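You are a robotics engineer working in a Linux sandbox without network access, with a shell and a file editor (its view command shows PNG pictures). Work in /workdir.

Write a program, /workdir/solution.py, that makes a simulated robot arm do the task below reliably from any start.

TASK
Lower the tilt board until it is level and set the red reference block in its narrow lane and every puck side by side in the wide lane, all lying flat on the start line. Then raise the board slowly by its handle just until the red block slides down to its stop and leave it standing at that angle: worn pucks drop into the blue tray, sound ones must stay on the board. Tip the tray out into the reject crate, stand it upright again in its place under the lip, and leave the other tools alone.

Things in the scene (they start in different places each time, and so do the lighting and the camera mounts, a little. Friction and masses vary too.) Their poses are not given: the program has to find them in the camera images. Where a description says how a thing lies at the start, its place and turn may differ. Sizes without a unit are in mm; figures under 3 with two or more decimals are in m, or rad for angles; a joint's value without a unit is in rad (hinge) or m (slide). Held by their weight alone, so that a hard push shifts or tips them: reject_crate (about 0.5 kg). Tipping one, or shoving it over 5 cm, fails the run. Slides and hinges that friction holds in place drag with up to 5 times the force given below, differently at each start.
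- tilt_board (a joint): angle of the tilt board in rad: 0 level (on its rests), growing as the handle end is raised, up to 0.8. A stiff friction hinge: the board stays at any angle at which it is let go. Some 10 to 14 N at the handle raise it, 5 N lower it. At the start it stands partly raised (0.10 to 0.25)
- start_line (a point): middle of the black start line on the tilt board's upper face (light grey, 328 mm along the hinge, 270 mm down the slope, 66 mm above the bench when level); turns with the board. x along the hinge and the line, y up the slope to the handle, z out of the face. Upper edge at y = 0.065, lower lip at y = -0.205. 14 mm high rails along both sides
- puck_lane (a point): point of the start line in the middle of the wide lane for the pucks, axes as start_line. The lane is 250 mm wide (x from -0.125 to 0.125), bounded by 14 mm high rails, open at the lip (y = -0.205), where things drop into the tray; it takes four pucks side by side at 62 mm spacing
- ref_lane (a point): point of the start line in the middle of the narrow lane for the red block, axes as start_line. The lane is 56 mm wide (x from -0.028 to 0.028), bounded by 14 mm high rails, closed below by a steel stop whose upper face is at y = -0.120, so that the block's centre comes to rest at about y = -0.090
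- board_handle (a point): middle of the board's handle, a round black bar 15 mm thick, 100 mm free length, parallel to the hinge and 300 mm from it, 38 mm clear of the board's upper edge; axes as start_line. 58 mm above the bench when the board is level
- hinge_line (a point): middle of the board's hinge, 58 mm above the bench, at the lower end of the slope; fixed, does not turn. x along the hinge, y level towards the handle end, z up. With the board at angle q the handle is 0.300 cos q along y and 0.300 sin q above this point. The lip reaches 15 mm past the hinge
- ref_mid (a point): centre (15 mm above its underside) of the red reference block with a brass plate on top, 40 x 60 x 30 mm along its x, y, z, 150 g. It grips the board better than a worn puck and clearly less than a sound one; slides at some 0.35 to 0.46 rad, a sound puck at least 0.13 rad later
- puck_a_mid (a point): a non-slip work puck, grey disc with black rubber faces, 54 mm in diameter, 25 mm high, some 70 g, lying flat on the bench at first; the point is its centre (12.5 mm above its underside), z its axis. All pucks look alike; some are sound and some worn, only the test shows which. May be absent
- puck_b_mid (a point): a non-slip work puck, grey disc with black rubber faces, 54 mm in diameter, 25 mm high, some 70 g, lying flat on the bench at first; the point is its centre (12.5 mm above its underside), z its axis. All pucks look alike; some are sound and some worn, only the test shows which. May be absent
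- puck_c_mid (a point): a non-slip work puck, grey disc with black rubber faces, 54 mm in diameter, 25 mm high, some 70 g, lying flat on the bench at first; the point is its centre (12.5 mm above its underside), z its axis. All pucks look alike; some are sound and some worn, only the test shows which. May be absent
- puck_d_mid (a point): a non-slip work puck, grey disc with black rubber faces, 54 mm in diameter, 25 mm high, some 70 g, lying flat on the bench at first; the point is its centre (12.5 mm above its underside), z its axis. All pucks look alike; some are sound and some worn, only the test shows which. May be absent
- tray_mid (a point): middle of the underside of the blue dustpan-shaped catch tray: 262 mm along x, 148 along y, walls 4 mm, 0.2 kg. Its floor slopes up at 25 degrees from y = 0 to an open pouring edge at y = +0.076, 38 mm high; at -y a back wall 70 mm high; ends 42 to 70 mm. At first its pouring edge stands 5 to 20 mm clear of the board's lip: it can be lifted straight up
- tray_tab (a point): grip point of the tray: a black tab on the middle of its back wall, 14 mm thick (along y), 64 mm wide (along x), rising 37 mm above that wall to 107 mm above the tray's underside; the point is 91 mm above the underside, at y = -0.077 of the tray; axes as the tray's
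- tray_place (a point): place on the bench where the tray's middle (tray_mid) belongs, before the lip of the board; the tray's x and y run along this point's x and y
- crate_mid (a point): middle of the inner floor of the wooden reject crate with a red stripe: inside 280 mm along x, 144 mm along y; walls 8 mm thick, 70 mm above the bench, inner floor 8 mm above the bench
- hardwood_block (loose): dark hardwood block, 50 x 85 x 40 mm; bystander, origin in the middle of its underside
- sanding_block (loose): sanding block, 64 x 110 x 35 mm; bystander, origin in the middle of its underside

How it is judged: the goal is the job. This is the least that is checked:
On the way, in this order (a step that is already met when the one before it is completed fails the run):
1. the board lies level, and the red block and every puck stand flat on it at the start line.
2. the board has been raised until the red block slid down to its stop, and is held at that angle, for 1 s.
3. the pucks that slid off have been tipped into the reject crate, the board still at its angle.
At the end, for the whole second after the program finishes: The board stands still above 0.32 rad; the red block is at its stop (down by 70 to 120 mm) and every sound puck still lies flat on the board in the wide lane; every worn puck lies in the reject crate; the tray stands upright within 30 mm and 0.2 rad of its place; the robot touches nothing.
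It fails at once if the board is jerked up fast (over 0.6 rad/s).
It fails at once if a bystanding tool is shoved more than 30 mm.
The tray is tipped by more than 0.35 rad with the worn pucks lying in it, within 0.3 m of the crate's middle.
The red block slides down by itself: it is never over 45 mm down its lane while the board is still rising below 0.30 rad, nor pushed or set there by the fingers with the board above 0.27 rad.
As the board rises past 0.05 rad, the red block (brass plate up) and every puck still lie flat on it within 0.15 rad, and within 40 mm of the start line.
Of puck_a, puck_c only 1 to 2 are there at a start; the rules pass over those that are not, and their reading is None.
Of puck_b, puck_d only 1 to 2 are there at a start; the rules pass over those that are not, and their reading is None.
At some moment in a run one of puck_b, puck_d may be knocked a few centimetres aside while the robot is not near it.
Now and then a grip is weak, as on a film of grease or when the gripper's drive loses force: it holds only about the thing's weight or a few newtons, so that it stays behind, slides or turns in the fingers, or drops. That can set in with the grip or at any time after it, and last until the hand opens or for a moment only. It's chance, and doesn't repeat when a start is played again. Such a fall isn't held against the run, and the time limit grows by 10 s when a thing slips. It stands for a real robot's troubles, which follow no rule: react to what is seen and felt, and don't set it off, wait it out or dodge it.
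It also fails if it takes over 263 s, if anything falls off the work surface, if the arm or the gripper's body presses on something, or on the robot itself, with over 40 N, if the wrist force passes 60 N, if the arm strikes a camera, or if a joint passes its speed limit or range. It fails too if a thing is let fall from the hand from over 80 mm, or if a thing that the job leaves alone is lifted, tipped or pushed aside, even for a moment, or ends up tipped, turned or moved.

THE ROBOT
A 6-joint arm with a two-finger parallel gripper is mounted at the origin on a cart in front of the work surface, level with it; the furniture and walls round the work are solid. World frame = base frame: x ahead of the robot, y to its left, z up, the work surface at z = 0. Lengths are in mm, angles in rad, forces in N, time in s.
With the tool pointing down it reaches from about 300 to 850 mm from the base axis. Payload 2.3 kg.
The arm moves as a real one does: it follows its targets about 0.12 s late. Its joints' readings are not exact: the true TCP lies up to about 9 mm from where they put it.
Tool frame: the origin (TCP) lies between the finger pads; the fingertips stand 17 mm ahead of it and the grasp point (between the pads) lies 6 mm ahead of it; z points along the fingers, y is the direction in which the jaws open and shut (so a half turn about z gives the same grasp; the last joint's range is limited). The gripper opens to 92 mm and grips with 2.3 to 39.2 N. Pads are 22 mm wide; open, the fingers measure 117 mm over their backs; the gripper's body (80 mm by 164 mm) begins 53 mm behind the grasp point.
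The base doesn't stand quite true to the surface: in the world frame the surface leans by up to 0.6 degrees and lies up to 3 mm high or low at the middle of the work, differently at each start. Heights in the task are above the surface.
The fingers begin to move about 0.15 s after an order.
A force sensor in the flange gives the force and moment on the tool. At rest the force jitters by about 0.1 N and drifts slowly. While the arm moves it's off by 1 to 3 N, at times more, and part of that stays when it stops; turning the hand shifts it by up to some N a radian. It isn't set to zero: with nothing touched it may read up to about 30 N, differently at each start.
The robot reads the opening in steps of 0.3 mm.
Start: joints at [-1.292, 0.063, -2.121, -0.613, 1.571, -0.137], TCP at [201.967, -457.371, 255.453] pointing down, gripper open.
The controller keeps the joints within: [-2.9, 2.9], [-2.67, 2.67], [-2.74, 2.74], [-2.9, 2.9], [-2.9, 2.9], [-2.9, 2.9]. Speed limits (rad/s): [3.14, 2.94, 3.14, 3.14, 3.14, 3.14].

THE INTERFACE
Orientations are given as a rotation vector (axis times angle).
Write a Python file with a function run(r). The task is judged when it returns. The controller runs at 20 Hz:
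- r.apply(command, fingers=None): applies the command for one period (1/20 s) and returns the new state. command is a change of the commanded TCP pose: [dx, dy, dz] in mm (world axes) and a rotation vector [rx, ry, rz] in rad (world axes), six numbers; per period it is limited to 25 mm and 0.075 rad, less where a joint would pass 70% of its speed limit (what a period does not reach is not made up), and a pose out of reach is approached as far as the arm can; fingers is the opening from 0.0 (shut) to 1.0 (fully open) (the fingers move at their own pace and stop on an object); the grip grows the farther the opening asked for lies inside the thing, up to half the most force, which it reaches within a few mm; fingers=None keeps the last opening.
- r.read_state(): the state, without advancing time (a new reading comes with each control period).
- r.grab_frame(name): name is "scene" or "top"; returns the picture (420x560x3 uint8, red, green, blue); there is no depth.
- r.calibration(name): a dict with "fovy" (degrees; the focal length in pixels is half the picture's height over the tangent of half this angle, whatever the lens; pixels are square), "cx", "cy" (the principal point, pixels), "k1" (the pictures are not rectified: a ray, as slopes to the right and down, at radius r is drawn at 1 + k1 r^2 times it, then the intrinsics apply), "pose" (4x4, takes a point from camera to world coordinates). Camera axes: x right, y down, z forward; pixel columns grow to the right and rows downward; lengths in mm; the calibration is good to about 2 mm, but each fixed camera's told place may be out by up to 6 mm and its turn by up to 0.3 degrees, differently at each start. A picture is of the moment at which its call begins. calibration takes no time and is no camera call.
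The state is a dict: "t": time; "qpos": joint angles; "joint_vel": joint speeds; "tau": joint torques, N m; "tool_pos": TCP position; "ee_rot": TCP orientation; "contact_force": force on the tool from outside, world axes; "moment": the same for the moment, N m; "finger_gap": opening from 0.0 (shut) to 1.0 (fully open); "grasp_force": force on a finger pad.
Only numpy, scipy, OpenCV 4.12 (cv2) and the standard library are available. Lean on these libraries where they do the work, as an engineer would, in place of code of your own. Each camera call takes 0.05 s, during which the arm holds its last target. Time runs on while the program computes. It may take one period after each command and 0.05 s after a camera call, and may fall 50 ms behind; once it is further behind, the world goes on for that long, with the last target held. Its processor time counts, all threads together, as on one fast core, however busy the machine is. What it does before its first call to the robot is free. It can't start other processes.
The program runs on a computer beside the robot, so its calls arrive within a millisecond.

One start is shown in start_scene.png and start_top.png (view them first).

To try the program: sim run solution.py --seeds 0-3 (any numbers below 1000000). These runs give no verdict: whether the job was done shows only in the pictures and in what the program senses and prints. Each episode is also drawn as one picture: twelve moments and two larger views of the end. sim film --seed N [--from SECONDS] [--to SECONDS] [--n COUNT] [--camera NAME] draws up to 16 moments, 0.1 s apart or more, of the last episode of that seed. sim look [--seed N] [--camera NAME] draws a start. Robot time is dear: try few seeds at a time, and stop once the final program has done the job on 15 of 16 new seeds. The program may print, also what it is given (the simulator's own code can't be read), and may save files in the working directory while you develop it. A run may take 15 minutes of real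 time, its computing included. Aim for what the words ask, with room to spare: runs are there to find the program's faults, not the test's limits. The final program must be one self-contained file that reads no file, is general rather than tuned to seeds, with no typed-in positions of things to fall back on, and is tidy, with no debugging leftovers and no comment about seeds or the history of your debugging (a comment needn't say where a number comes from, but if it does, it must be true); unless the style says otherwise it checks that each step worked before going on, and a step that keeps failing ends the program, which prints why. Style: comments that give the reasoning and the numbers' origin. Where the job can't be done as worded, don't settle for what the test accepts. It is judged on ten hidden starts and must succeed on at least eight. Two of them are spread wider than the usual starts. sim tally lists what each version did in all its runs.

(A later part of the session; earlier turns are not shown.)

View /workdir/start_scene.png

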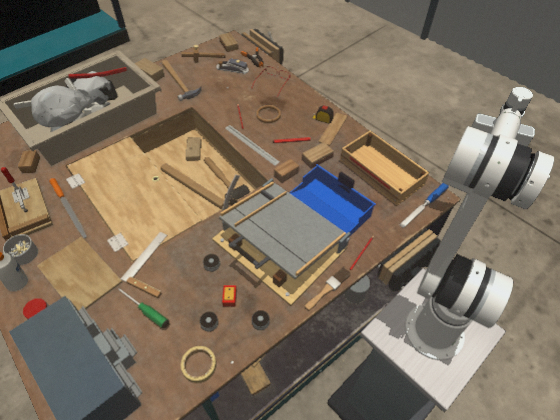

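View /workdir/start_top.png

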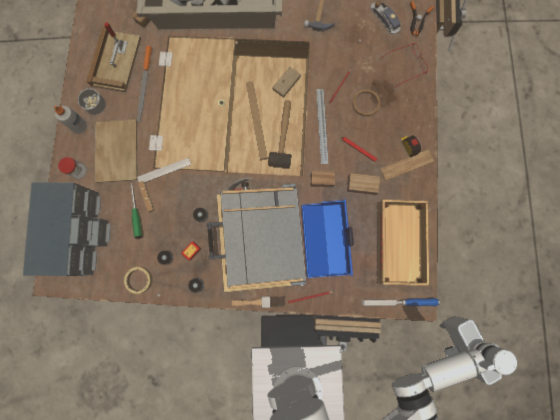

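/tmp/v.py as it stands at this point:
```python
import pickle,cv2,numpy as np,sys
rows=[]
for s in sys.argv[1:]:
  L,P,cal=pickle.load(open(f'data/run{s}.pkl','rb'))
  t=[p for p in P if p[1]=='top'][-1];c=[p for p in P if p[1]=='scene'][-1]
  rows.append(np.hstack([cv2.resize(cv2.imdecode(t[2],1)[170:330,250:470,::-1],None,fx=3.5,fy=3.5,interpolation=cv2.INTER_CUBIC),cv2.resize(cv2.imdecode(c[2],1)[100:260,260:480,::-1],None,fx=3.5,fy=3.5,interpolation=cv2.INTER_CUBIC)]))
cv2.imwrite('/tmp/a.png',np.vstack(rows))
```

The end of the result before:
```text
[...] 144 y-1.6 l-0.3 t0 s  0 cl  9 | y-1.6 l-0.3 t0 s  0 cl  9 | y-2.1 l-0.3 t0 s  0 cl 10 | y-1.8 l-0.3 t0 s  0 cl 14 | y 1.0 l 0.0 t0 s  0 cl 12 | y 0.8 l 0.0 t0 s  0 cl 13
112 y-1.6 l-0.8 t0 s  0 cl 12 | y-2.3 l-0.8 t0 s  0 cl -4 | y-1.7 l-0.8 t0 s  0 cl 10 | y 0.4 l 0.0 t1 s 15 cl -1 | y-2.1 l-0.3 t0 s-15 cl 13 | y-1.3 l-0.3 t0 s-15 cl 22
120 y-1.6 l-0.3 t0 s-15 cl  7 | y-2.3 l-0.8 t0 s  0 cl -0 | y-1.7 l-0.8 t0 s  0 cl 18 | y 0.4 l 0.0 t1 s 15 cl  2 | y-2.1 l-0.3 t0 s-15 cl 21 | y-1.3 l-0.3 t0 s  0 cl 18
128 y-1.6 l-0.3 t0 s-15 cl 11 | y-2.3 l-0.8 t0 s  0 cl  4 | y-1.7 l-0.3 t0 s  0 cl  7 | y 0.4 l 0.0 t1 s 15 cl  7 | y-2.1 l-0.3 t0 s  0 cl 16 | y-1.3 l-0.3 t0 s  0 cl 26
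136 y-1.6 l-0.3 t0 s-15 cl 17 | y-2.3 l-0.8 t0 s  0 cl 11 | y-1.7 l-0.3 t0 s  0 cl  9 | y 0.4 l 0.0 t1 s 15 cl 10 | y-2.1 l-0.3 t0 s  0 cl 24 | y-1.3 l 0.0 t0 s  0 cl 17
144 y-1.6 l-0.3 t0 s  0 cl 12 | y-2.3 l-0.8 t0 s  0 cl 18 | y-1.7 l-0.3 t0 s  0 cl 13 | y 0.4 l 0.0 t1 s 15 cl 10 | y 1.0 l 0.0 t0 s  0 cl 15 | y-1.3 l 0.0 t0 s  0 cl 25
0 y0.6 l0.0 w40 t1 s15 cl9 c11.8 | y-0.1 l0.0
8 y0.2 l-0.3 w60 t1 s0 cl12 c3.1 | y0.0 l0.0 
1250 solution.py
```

```bash
cd /workdir; cat > dev/fin.sh <<'E'
cd /workdir; for a in "$@"; do sim run solution.py --seeds $a > /tmp/f_$a.txt 2>&1 & done; wait; for a in "$@"; do cat /tmp/f_$a.txt; done | tee -a dev/final.txt | sed 's/(forces smoothed.*limit)//'
E
cat > dev/sheet.py <<'E'
import cv2,numpy as np,glob,sys,os
ims=[]
for s in sys.argv[1:]:
    f=max(glob.glob(f'pics/film_*_{s}.png'),key=os.path.getmtime);im=cv2.imread(f)[675:,:600]
    im=cv2.resize(im[150:350,130:500],None,fx=1.8,fy=1.8,interpolation=cv2.INTER_CUBIC);cv2.putText(im,s,(5,20),0,.7,(0,255,255),2);ims.append(im)
while len(ims)%3:ims.append(0*ims[0])
cv2.imwrite('/tmp/a.png',np.vstack([np.hstack(ims[i:i+3]) for i in range(0,len(ims),3)]))
E
time bash dev/fin.sh 8,200 201-202 203-204; python3 dev/sheet.py 8 200 201 202 203 204
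```

View /tmp/a.png

```text
seed 8: ran (156.7 s, 4.75 s of it while the program computed)
  peaks : {'wrist_N': 28.98, 'joint_speed': 0.36}
  printed:
       0.8 s  board at 0.13 rad, 4 pucks
      16.5 s  arm less camera: [4.  2.2 6.9] mm
      22.7 s  board lowered against 7 N
      27.8 s  moving the block from the bench
      44.7 s  moving a puck from the bench
      59.7 s  moving a puck from the bench
      75.1 s  moving a puck from the bench
      90.3 s  moving a puck from the bench
     105.0 s  all on the start line
     119.6 s  block at its stop, board at 0.384 rad, pull 12 N
     155.4 s  done: board at 0.38 rad, block 90 mm down, 2 sound on the board, 2 worn in the crate
seed 200: ran (142.8 s, 3.55 s of it while the program computed)
  peaks : {'wrist_N': 31.33, 'joint_speed': 0.35}
  printed:
       0.6 s  board at 0.17 rad, 3 pucks
      15.6 s  arm less camera: [5.8 4.6 9.7] mm
      22.4 s  board lowered against 6 N
      27.3 s  moving the block from the bench
      45.6 s  moving a puck from the bench
      60.3 s  moving a puck from the bench
      74.9 s  moving a puck from the bench
      90.3 s  all on the start line
     106.6 s  block at its stop, board at 0.416 rad, pull 13 N
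     141.5 s  done: board at 0.40 rad, block 90 mm down, 2 sound on the board, 1 worn in the crate
seed 8 drawn, picture: /workdir/pics/film_54_8.png
seed 200 drawn, picture: /workdir/pics/film_54_200.png
2 run
seed 201: ran (130.23 s, 3.03 s of it while the program computed)
  peaks : {'wrist_N': 25.75, 'joint_speed': 0.35}
  printed:
       0.8 s  board at 0.17 rad, 2 pucks
      16.9 s  arm less camera: [ 3.7 -2.7  5. ] mm
      23.5 s  board lowered against 6 N
      28.3 s  moving the block from the bench
      44.4 s  moving a puck from the bench
      59.5 s  moving a puck from the bench
      74.8 s  all on the start line
      93.6 s  block at its stop, board at 0.468 rad, pull 10 N
     128.9 s  done: board at 0.47 rad, block 89 mm down, 1 sound on the board, 1 worn in the crate
seed 202: ran (143.27 s, 3.77 s of it while the program computed)
  peaks : {'wrist_N': 29.07, 'joint_speed': 0.37}
  printed:
       0.8 s  board at 0.18 rad, 3 pucks
      15.9 s  arm less camera: [-0.6  1.5  5.6] mm
      22.7 s  board lowered against 6 N
      27.7 s  moving the block from the bench
      44.6 s  moving a puck from the bench
      59.1 s  moving a puck from the bench
      73.9 s  moving a puck from the bench
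      89.6 s  all on the start line
     106.9 s  block at its stop, board at 0.434 rad, pull 10 N
     142.0 s  done: board at 0.43 rad, block 91 mm down, 1 sound on the board, 2 worn in the crate
seed 201 drawn, picture: /workdir/pics/film_52_201.png
seed 202 drawn, picture: /workdir/pics/film_52_202.png
2 run
seed 203: ran (143.62 s, 3.42 s of it while the program computed)
  peaks : {'wrist_N': 24.28, 'joint_speed': 0.5}
  printed:
       0.7 s  board at 0.14 rad, 2 pucks
      16.9 s  arm less camera: [ 4.1 -7.8  9.3] mm
      23.2 s  board lowered against 7 N
      28.0 s  moving the block from the bench
      44.4 s  moving the block from the board
      58.8 s  moving a puck from the bench
      73.7 s  moving a puck from the bench
      90.0 s  all on the start line
     106.5 s  block at its stop, board at 0.416 rad, pull 10 N
     142.3 s  done: board at 0.41 rad, block 90 mm down, 1 sound on the board, 1 worn in the crate
seed 204: ran (157.87 s, 4.47 s of it while the program computed)
  peaks : {'wrist_N': 26.62, 'joint_speed': 0.48}
  printed:
       0.7 s  board at 0.10 rad, 4 pucks
      15.2 s  arm less camera: [-2.3  4.2  9.5] mm
      21.0 s  board lowered against 7 N
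      26.1 s  moving the block from the bench
      44.1 s  moving a puck from the bench
      58.5 s  moving a puck from the bench
      73.2 s  moving a puck from the bench
      87.3 s  moving a puck from the bench
     103.2 s  all on the start line
     120.8 s  block at its stop, board at 0.441 rad, pull 12 N
     156.6 s  done: board at 0.43 rad, block 89 mm down, 2 sound on the board, 2 worn in the crate
seed 203 drawn, picture: /workdir/pics/film_50_203.png
seed 204 drawn, picture: /workdir/pics/film_50_204.png
2 run

real	8m40.707s
user	0m0.167s
sys	0m0.092s
```

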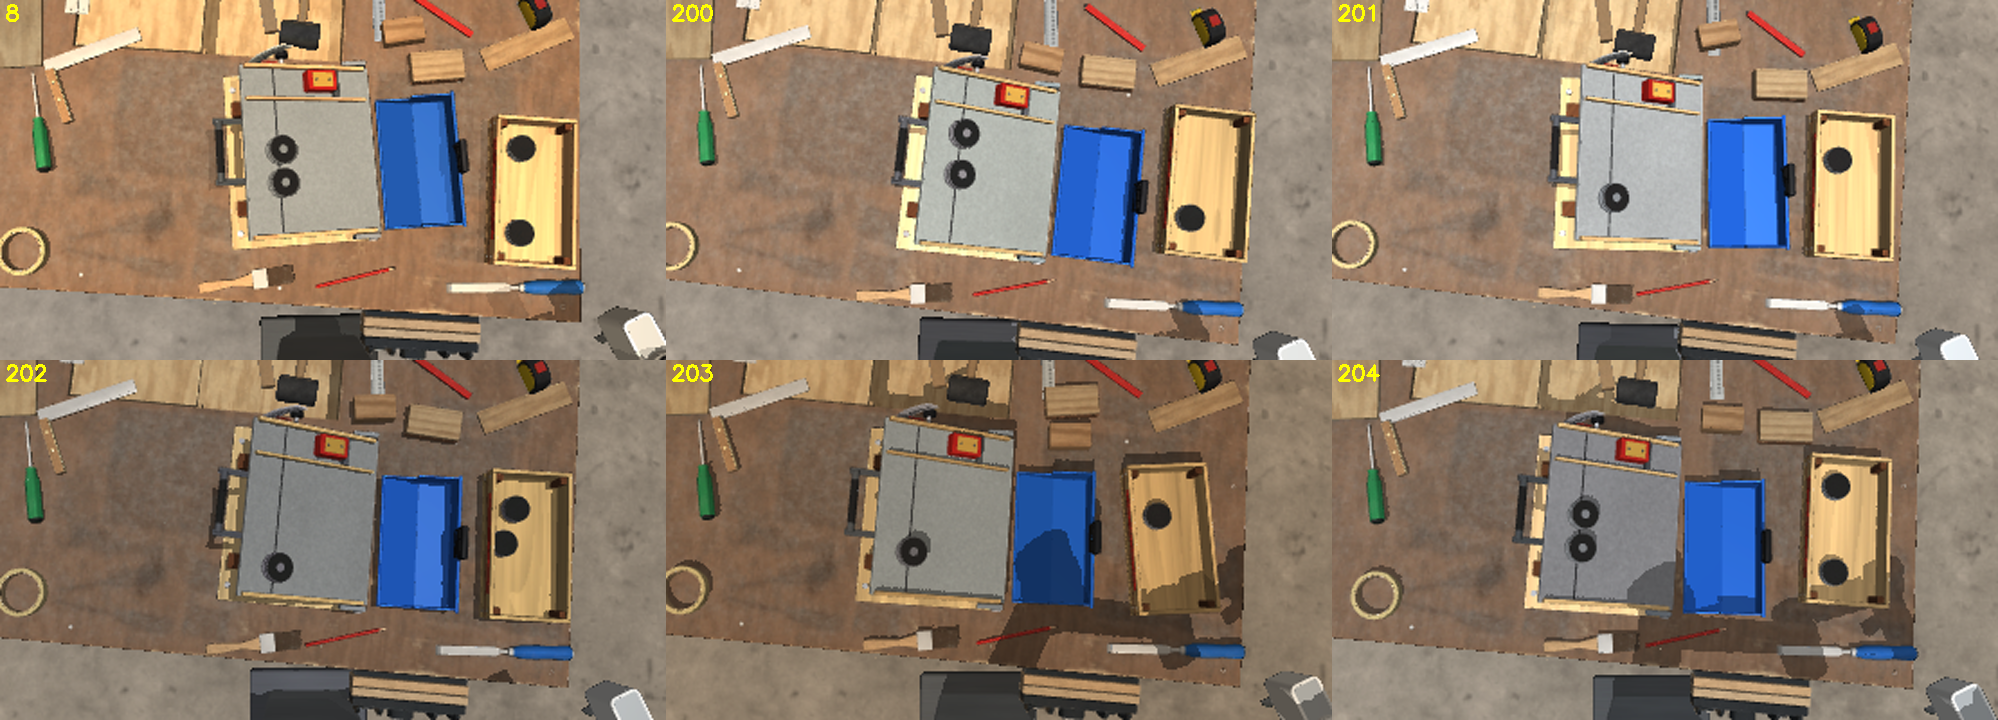

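```bash
cd /workdir; time bash dev/fin.sh 205-206 207-208 209-210 | grep -v -e "from the bench" -e drawn; python3 dev/sheet.py 205 206 207 208 209 210
```

View /tmp/a.png

```text
seed 205: ran (173.57 s, 6.17 s of it while the program computed)
  peaks : {'wrist_N': 22.79, 'joint_speed': 0.5}
  printed:
       0.5 s  board at 0.15 rad, 4 pucks
      16.1 s  arm less camera: [ 3.5 -0.3  7.3] mm
      22.5 s  board lowered against 6 N
      53.0 s  the grip slackened on lifting
     121.8 s  all on the start line
     137.4 s  block at its stop, board at 0.399 rad, pull 10 N
     172.3 s  done: board at 0.40 rad, block 90 mm down, 2 sound on the board, 2 worn in the crate
seed 206: ran (129.47 s, 2.57 s of it while the program computed)
  peaks : {'wrist_N': 24.43, 'joint_speed': 0.4}
  printed:
       0.6 s  board at 0.23 rad, 2 pucks
      16.4 s  arm less camera: [5.9 1.2 5.2] mm
      23.9 s  board lowered against 6 N
      75.9 s  all on the start line
      93.5 s  block at its stop, board at 0.440 rad, pull 10 N
     128.2 s  done: board at 0.44 rad, block 90 mm down, 1 sound on the board, 1 worn in the crate
2 run
seed 207: ran (128.99 s, 2.84 s of it while the program computed)
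  peaks : {'wrist_N': 23.7, 'joint_speed': 0.49}
  printed:
       0.6 s  board at 0.24 rad, 2 pucks
      16.2 s  arm less camera: [6.5 0.9 8.1] mm
      23.5 s  board lowered against 6 N
      74.3 s  all on the start line
      92.7 s  block at its stop, board at 0.451 rad, pull 8 N
     127.7 s  done: board at 0.46 rad, block 91 mm down, 1 sound on the board, 1 worn in the crate
seed 208: ran (143.24 s, 3.79 s of it while the program computed)
  peaks : {'wrist_N': 26.43, 'joint_speed': 0.48}
  printed:
       0.5 s  board at 0.25 rad, 3 pucks
      16.2 s  arm less camera: [3.5 0.5 6.9] mm
      23.7 s  board lowered against 6 N
      87.8 s  all on the start line
     106.4 s  block at its stop, board at 0.459 rad, pull 11 N
     141.9 s  done: board at 0.46 rad, block 90 mm down, 2 sound on the board, 1 worn in the crate
2 run
seed 209: ran (156.63 s, 4.98 s of it while the program computed)
  peaks : {'wrist_N': 26.78, 'joint_speed': 0.46}
  printed:
       0.8 s  board at 0.11 rad, 4 pucks
      15.6 s  arm less camera: [5.5 6.3 9.8] mm
      21.7 s  board lowered against 6 N
     104.0 s  all on the start line
     120.4 s  block at its stop, board at 0.415 rad, pull 11 N
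     155.3 s  done: board at 0.40 rad, block 90 mm down, 2 sound on the board, 2 worn in the crate
seed 210: ran (159.92 s, 4.83 s of it while the program computed)
  peaks : {'wrist_N': 24.87, 'joint_speed': 0.4}
  printed:
       0.8 s  board at 0.24 rad, 3 pucks
      15.4 s  arm less camera: [ 4.1 10.4  7.6] mm
      23.0 s  board lowered against 6 N
      53.0 s  poor grip: 54 mm, 7 N
     106.7 s  all on the start line
     123.5 s  block at its stop, board at 0.428 rad, pull 11 N
     158.6 s  done: board at 0.42 rad, block 89 mm down, 1 sound on the board, 2 worn in the crate
2 run

real	9m24.255s
user	0m0.182s
sys	0m0.049s
```

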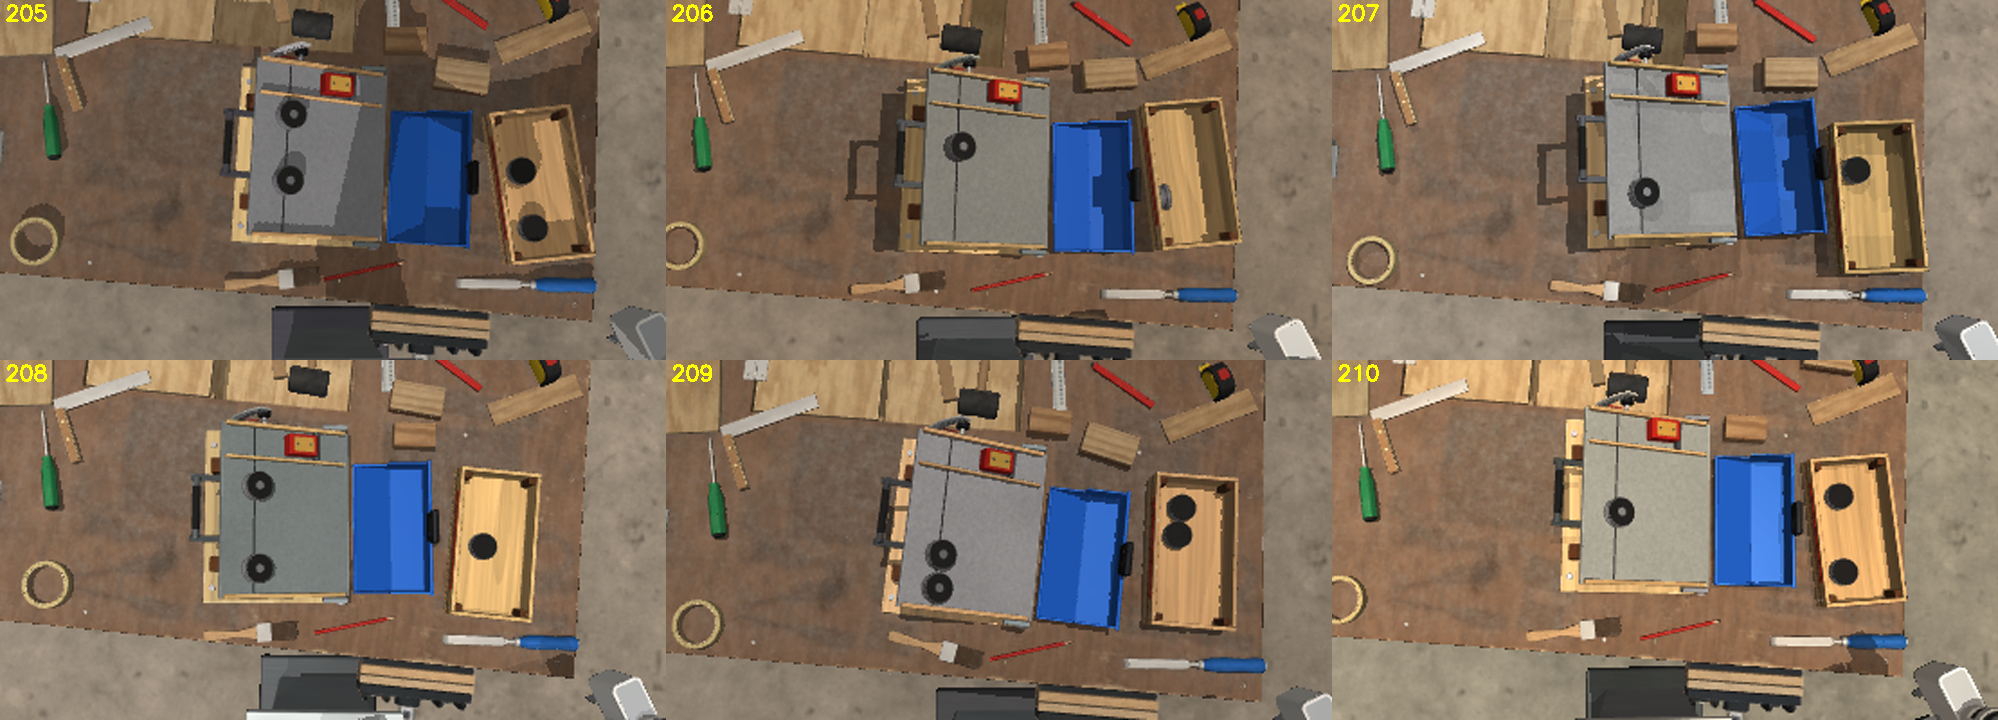

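```bash
cd /workdir; time bash dev/fin.sh 211-212 213-214 215 | grep -v -e "from the bench" -e drawn; python3 dev/sheet.py 211 212 213 214 215; sim tally
```

View /tmp/a.png

```text
seed 211: ran (157.19 s, 4.34 s of it while the program computed)
  peaks : {'wrist_N': 23.39, 'joint_speed': 0.37}
  printed:
       0.8 s  board at 0.19 rad, 3 pucks
      16.4 s  arm less camera: [5.7 3.2 7.2] mm
      23.3 s  board lowered against 6 N
      82.1 s  poor grip: 54 mm, 4 N
     102.1 s  all on the start line
     119.6 s  block at its stop, board at 0.436 rad, pull 10 N
     155.9 s  done: board at 0.43 rad, block 90 mm down, 1 sound on the board, 2 worn in the crate
seed 212: ran (128.87 s, 2.82 s of it while the program computed)
  peaks : {'wrist_N': 28.83, 'joint_speed': 0.44}
  printed:
       0.6 s  board at 0.12 rad, 2 pucks
      15.5 s  arm less camera: [ 0.5  0.6 11.6] mm
      21.6 s  board lowered against 6 N
      75.1 s  all on the start line
      92.5 s  block at its stop, board at 0.434 rad, pull 10 N
     127.6 s  done: board at 0.43 rad, block 90 mm down, 1 sound on the board, 1 worn in the crate
2 run
seed 213: ran (129.31 s, 2.96 s of it while the program computed)
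  peaks : {'wrist_N': 24.84, 'joint_speed': 0.36}
  printed:
       0.7 s  board at 0.16 rad, 2 pucks
      16.7 s  arm less camera: [ 5.4 -2.   7.8] mm
      23.2 s  board lowered against 6 N
      73.3 s  all on the start line
      91.1 s  block at its stop, board at 0.441 rad, pull 12 N
     128.0 s  done: board at 0.44 rad, block 90 mm down, 1 sound on the board, 1 worn in the crate
seed 214: ran (174.23 s, 6.38 s of it while the program computed)
  peaks : {'wrist_N': 28.75, 'joint_speed': 0.48}
  printed:
       0.8 s  board at 0.24 rad, 4 pucks
      16.1 s  arm less camera: [4.5 3.3 7.8] mm
      23.7 s  board lowered against 7 N
      44.9 s  moving the block from the board
     120.6 s  all on the start line
     137.2 s  block at its stop, board at 0.421 rad, pull 11 N
     172.9 s  done: board at 0.42 rad, block 90 mm down, 2 sound on the board, 2 worn in the crate
2 run
seed 215: ran (255.07 s, 21.87 s of it while the program computed)
  peaks : {'wrist_N': 26.19, 'joint_speed': 0.49}
  printed:
       0.7 s  board at 0.18 rad, 3 pucks
      16.8 s  arm less camera: [ 4.7 -1.7  6.8] mm
      23.5 s  board lowered against 7 N
      91.0 s  all on the start line
     108.8 s  block at its stop, board at 0.444 rad, pull 10 N
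     122.8 s  poor grip on the tray
    Stopped: the tray does not come empty and back to its place
1 run
versions 1-3: 29 runs
version 4, dev/logged.py: 2 runs, on seeds 0,5; peak wrist force 21 N, highest fall 0 mm, largest shift of a thing to be left alone 0 mm
version 5, dev/logged.py: 2 runs, on seeds 0,5; peak wrist force 29 N, highest fall 10 mm, largest shift of a thing to be left alone 0 mm
version 6, dev/logged.py: 2 runs, on seeds 0,5; peak wrist force 30 N, highest fall 67 mm, largest shift of a thing to be left alone 0 mm
version 7, dev/logged.py: 4 runs, on seeds 18,20-21,23; peak wrist force 32 N, highest fall 56 mm, largest shift of a thing to be left alone 0 mm
version 8, dev/staged_B1.py: 1 runs, on seeds 1; peak wrist force 25 N, highest fall 22 mm, largest shift of a thing to be left alone 0 mm
version 9, dev/staged_B10.py: 1 runs, on seeds 10; peak wrist force 25 N, highest fall 1123 mm, largest shift of a thing to be left alone 0 mm
version 10, dev/staged_A22.py: 1 runs, on seeds 22; peak wrist force 28 N, highest fall 0 mm, largest shift of a thing to be left alone 0 mm
version 11, dev/staged_B7.py: 1 runs, on seeds 7; peak wrist force 25 N, highest fall 52 mm, largest shift of a thing to be left alone 0 mm
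version 12, dev/staged_B1.py: 1 runs, on seeds 1; peak wrist force 25 N, highest fall 36 mm, largest shift of a thing to be left alone 0 mm
version 13, dev/staged_B1.py: 1 runs, on seeds 1; peak wrist force 25 N, highest fall 17 mm, largest shift of a thing to be left alone 0 mm
version 14, dev/logged.py: 3 runs, on seeds 20,100-101; peak wrist force 31 N, highest fall 56 mm, largest shift of a thing to be left alone 0 mm
version 15, solution.py as it stands: 17 runs, on seeds 8,200-215; peak wrist force 31 N, highest fall 61 mm, largest shift of a thing to be left alone 72 mm

real	11m40.890s
user	0m0.188s
sys	0m0.064s
```

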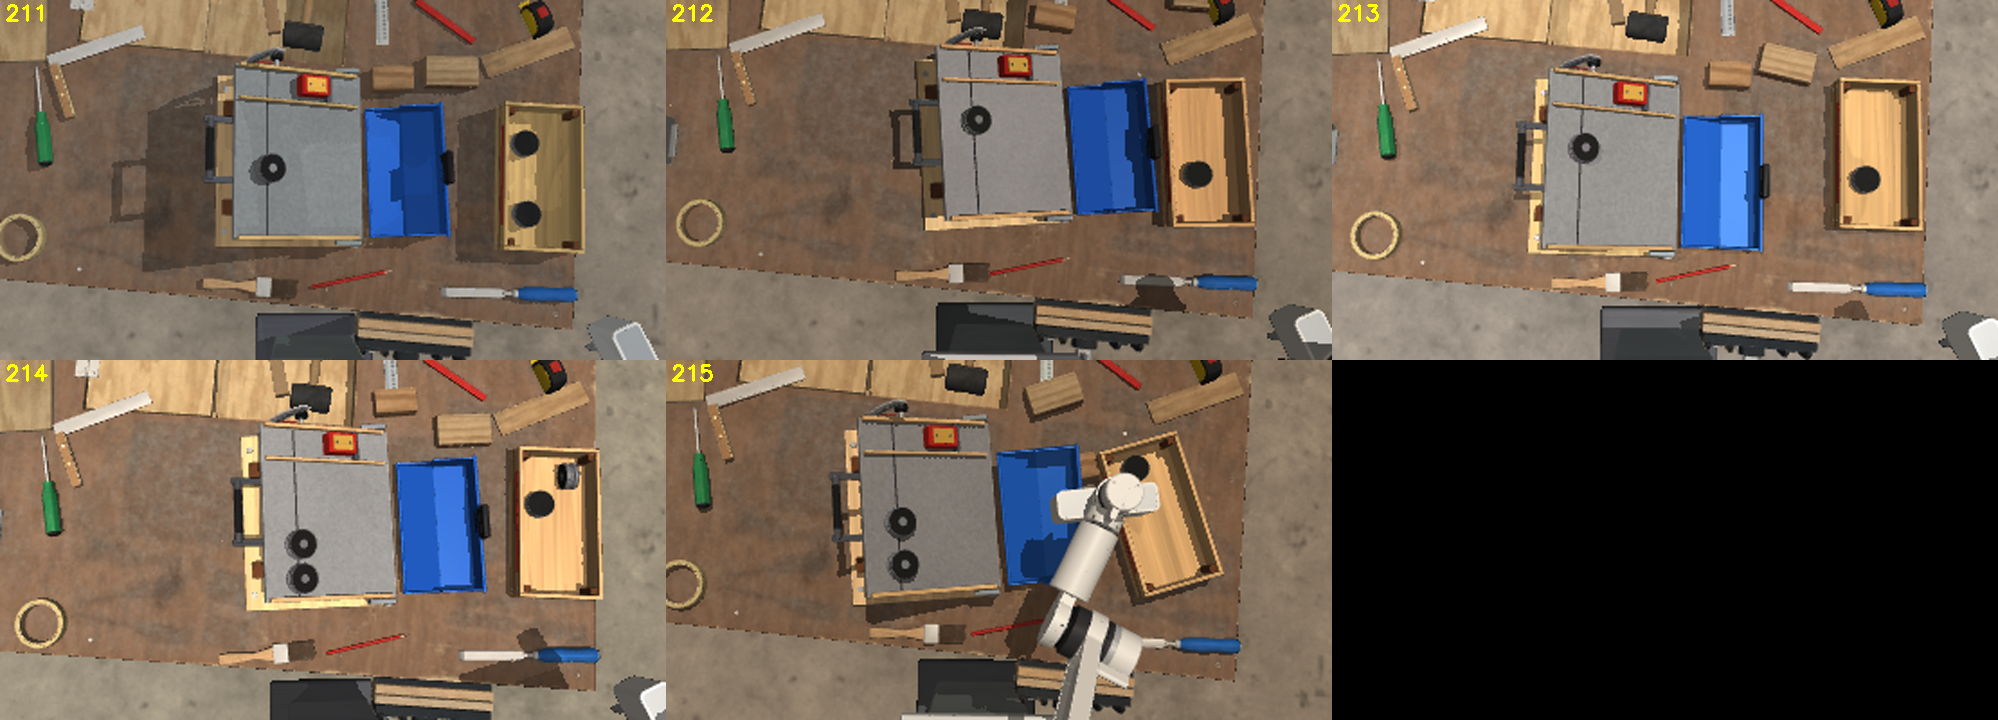

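```bash
cd /workdir; sim film --seed 215 --from 112 --to 160 --n 16 --camera top; sim look --seed 215 --camera top; ls -t pics | head -3
```

```text
picture: /workdir/pics/part_5_215.png
picture: /workdir/pics/look_2.png
look_2.png
part_5_215.png
film_62_215.png
```

View /workdir/pics/part_5_215.png

View /workdir/pics/look_2.png

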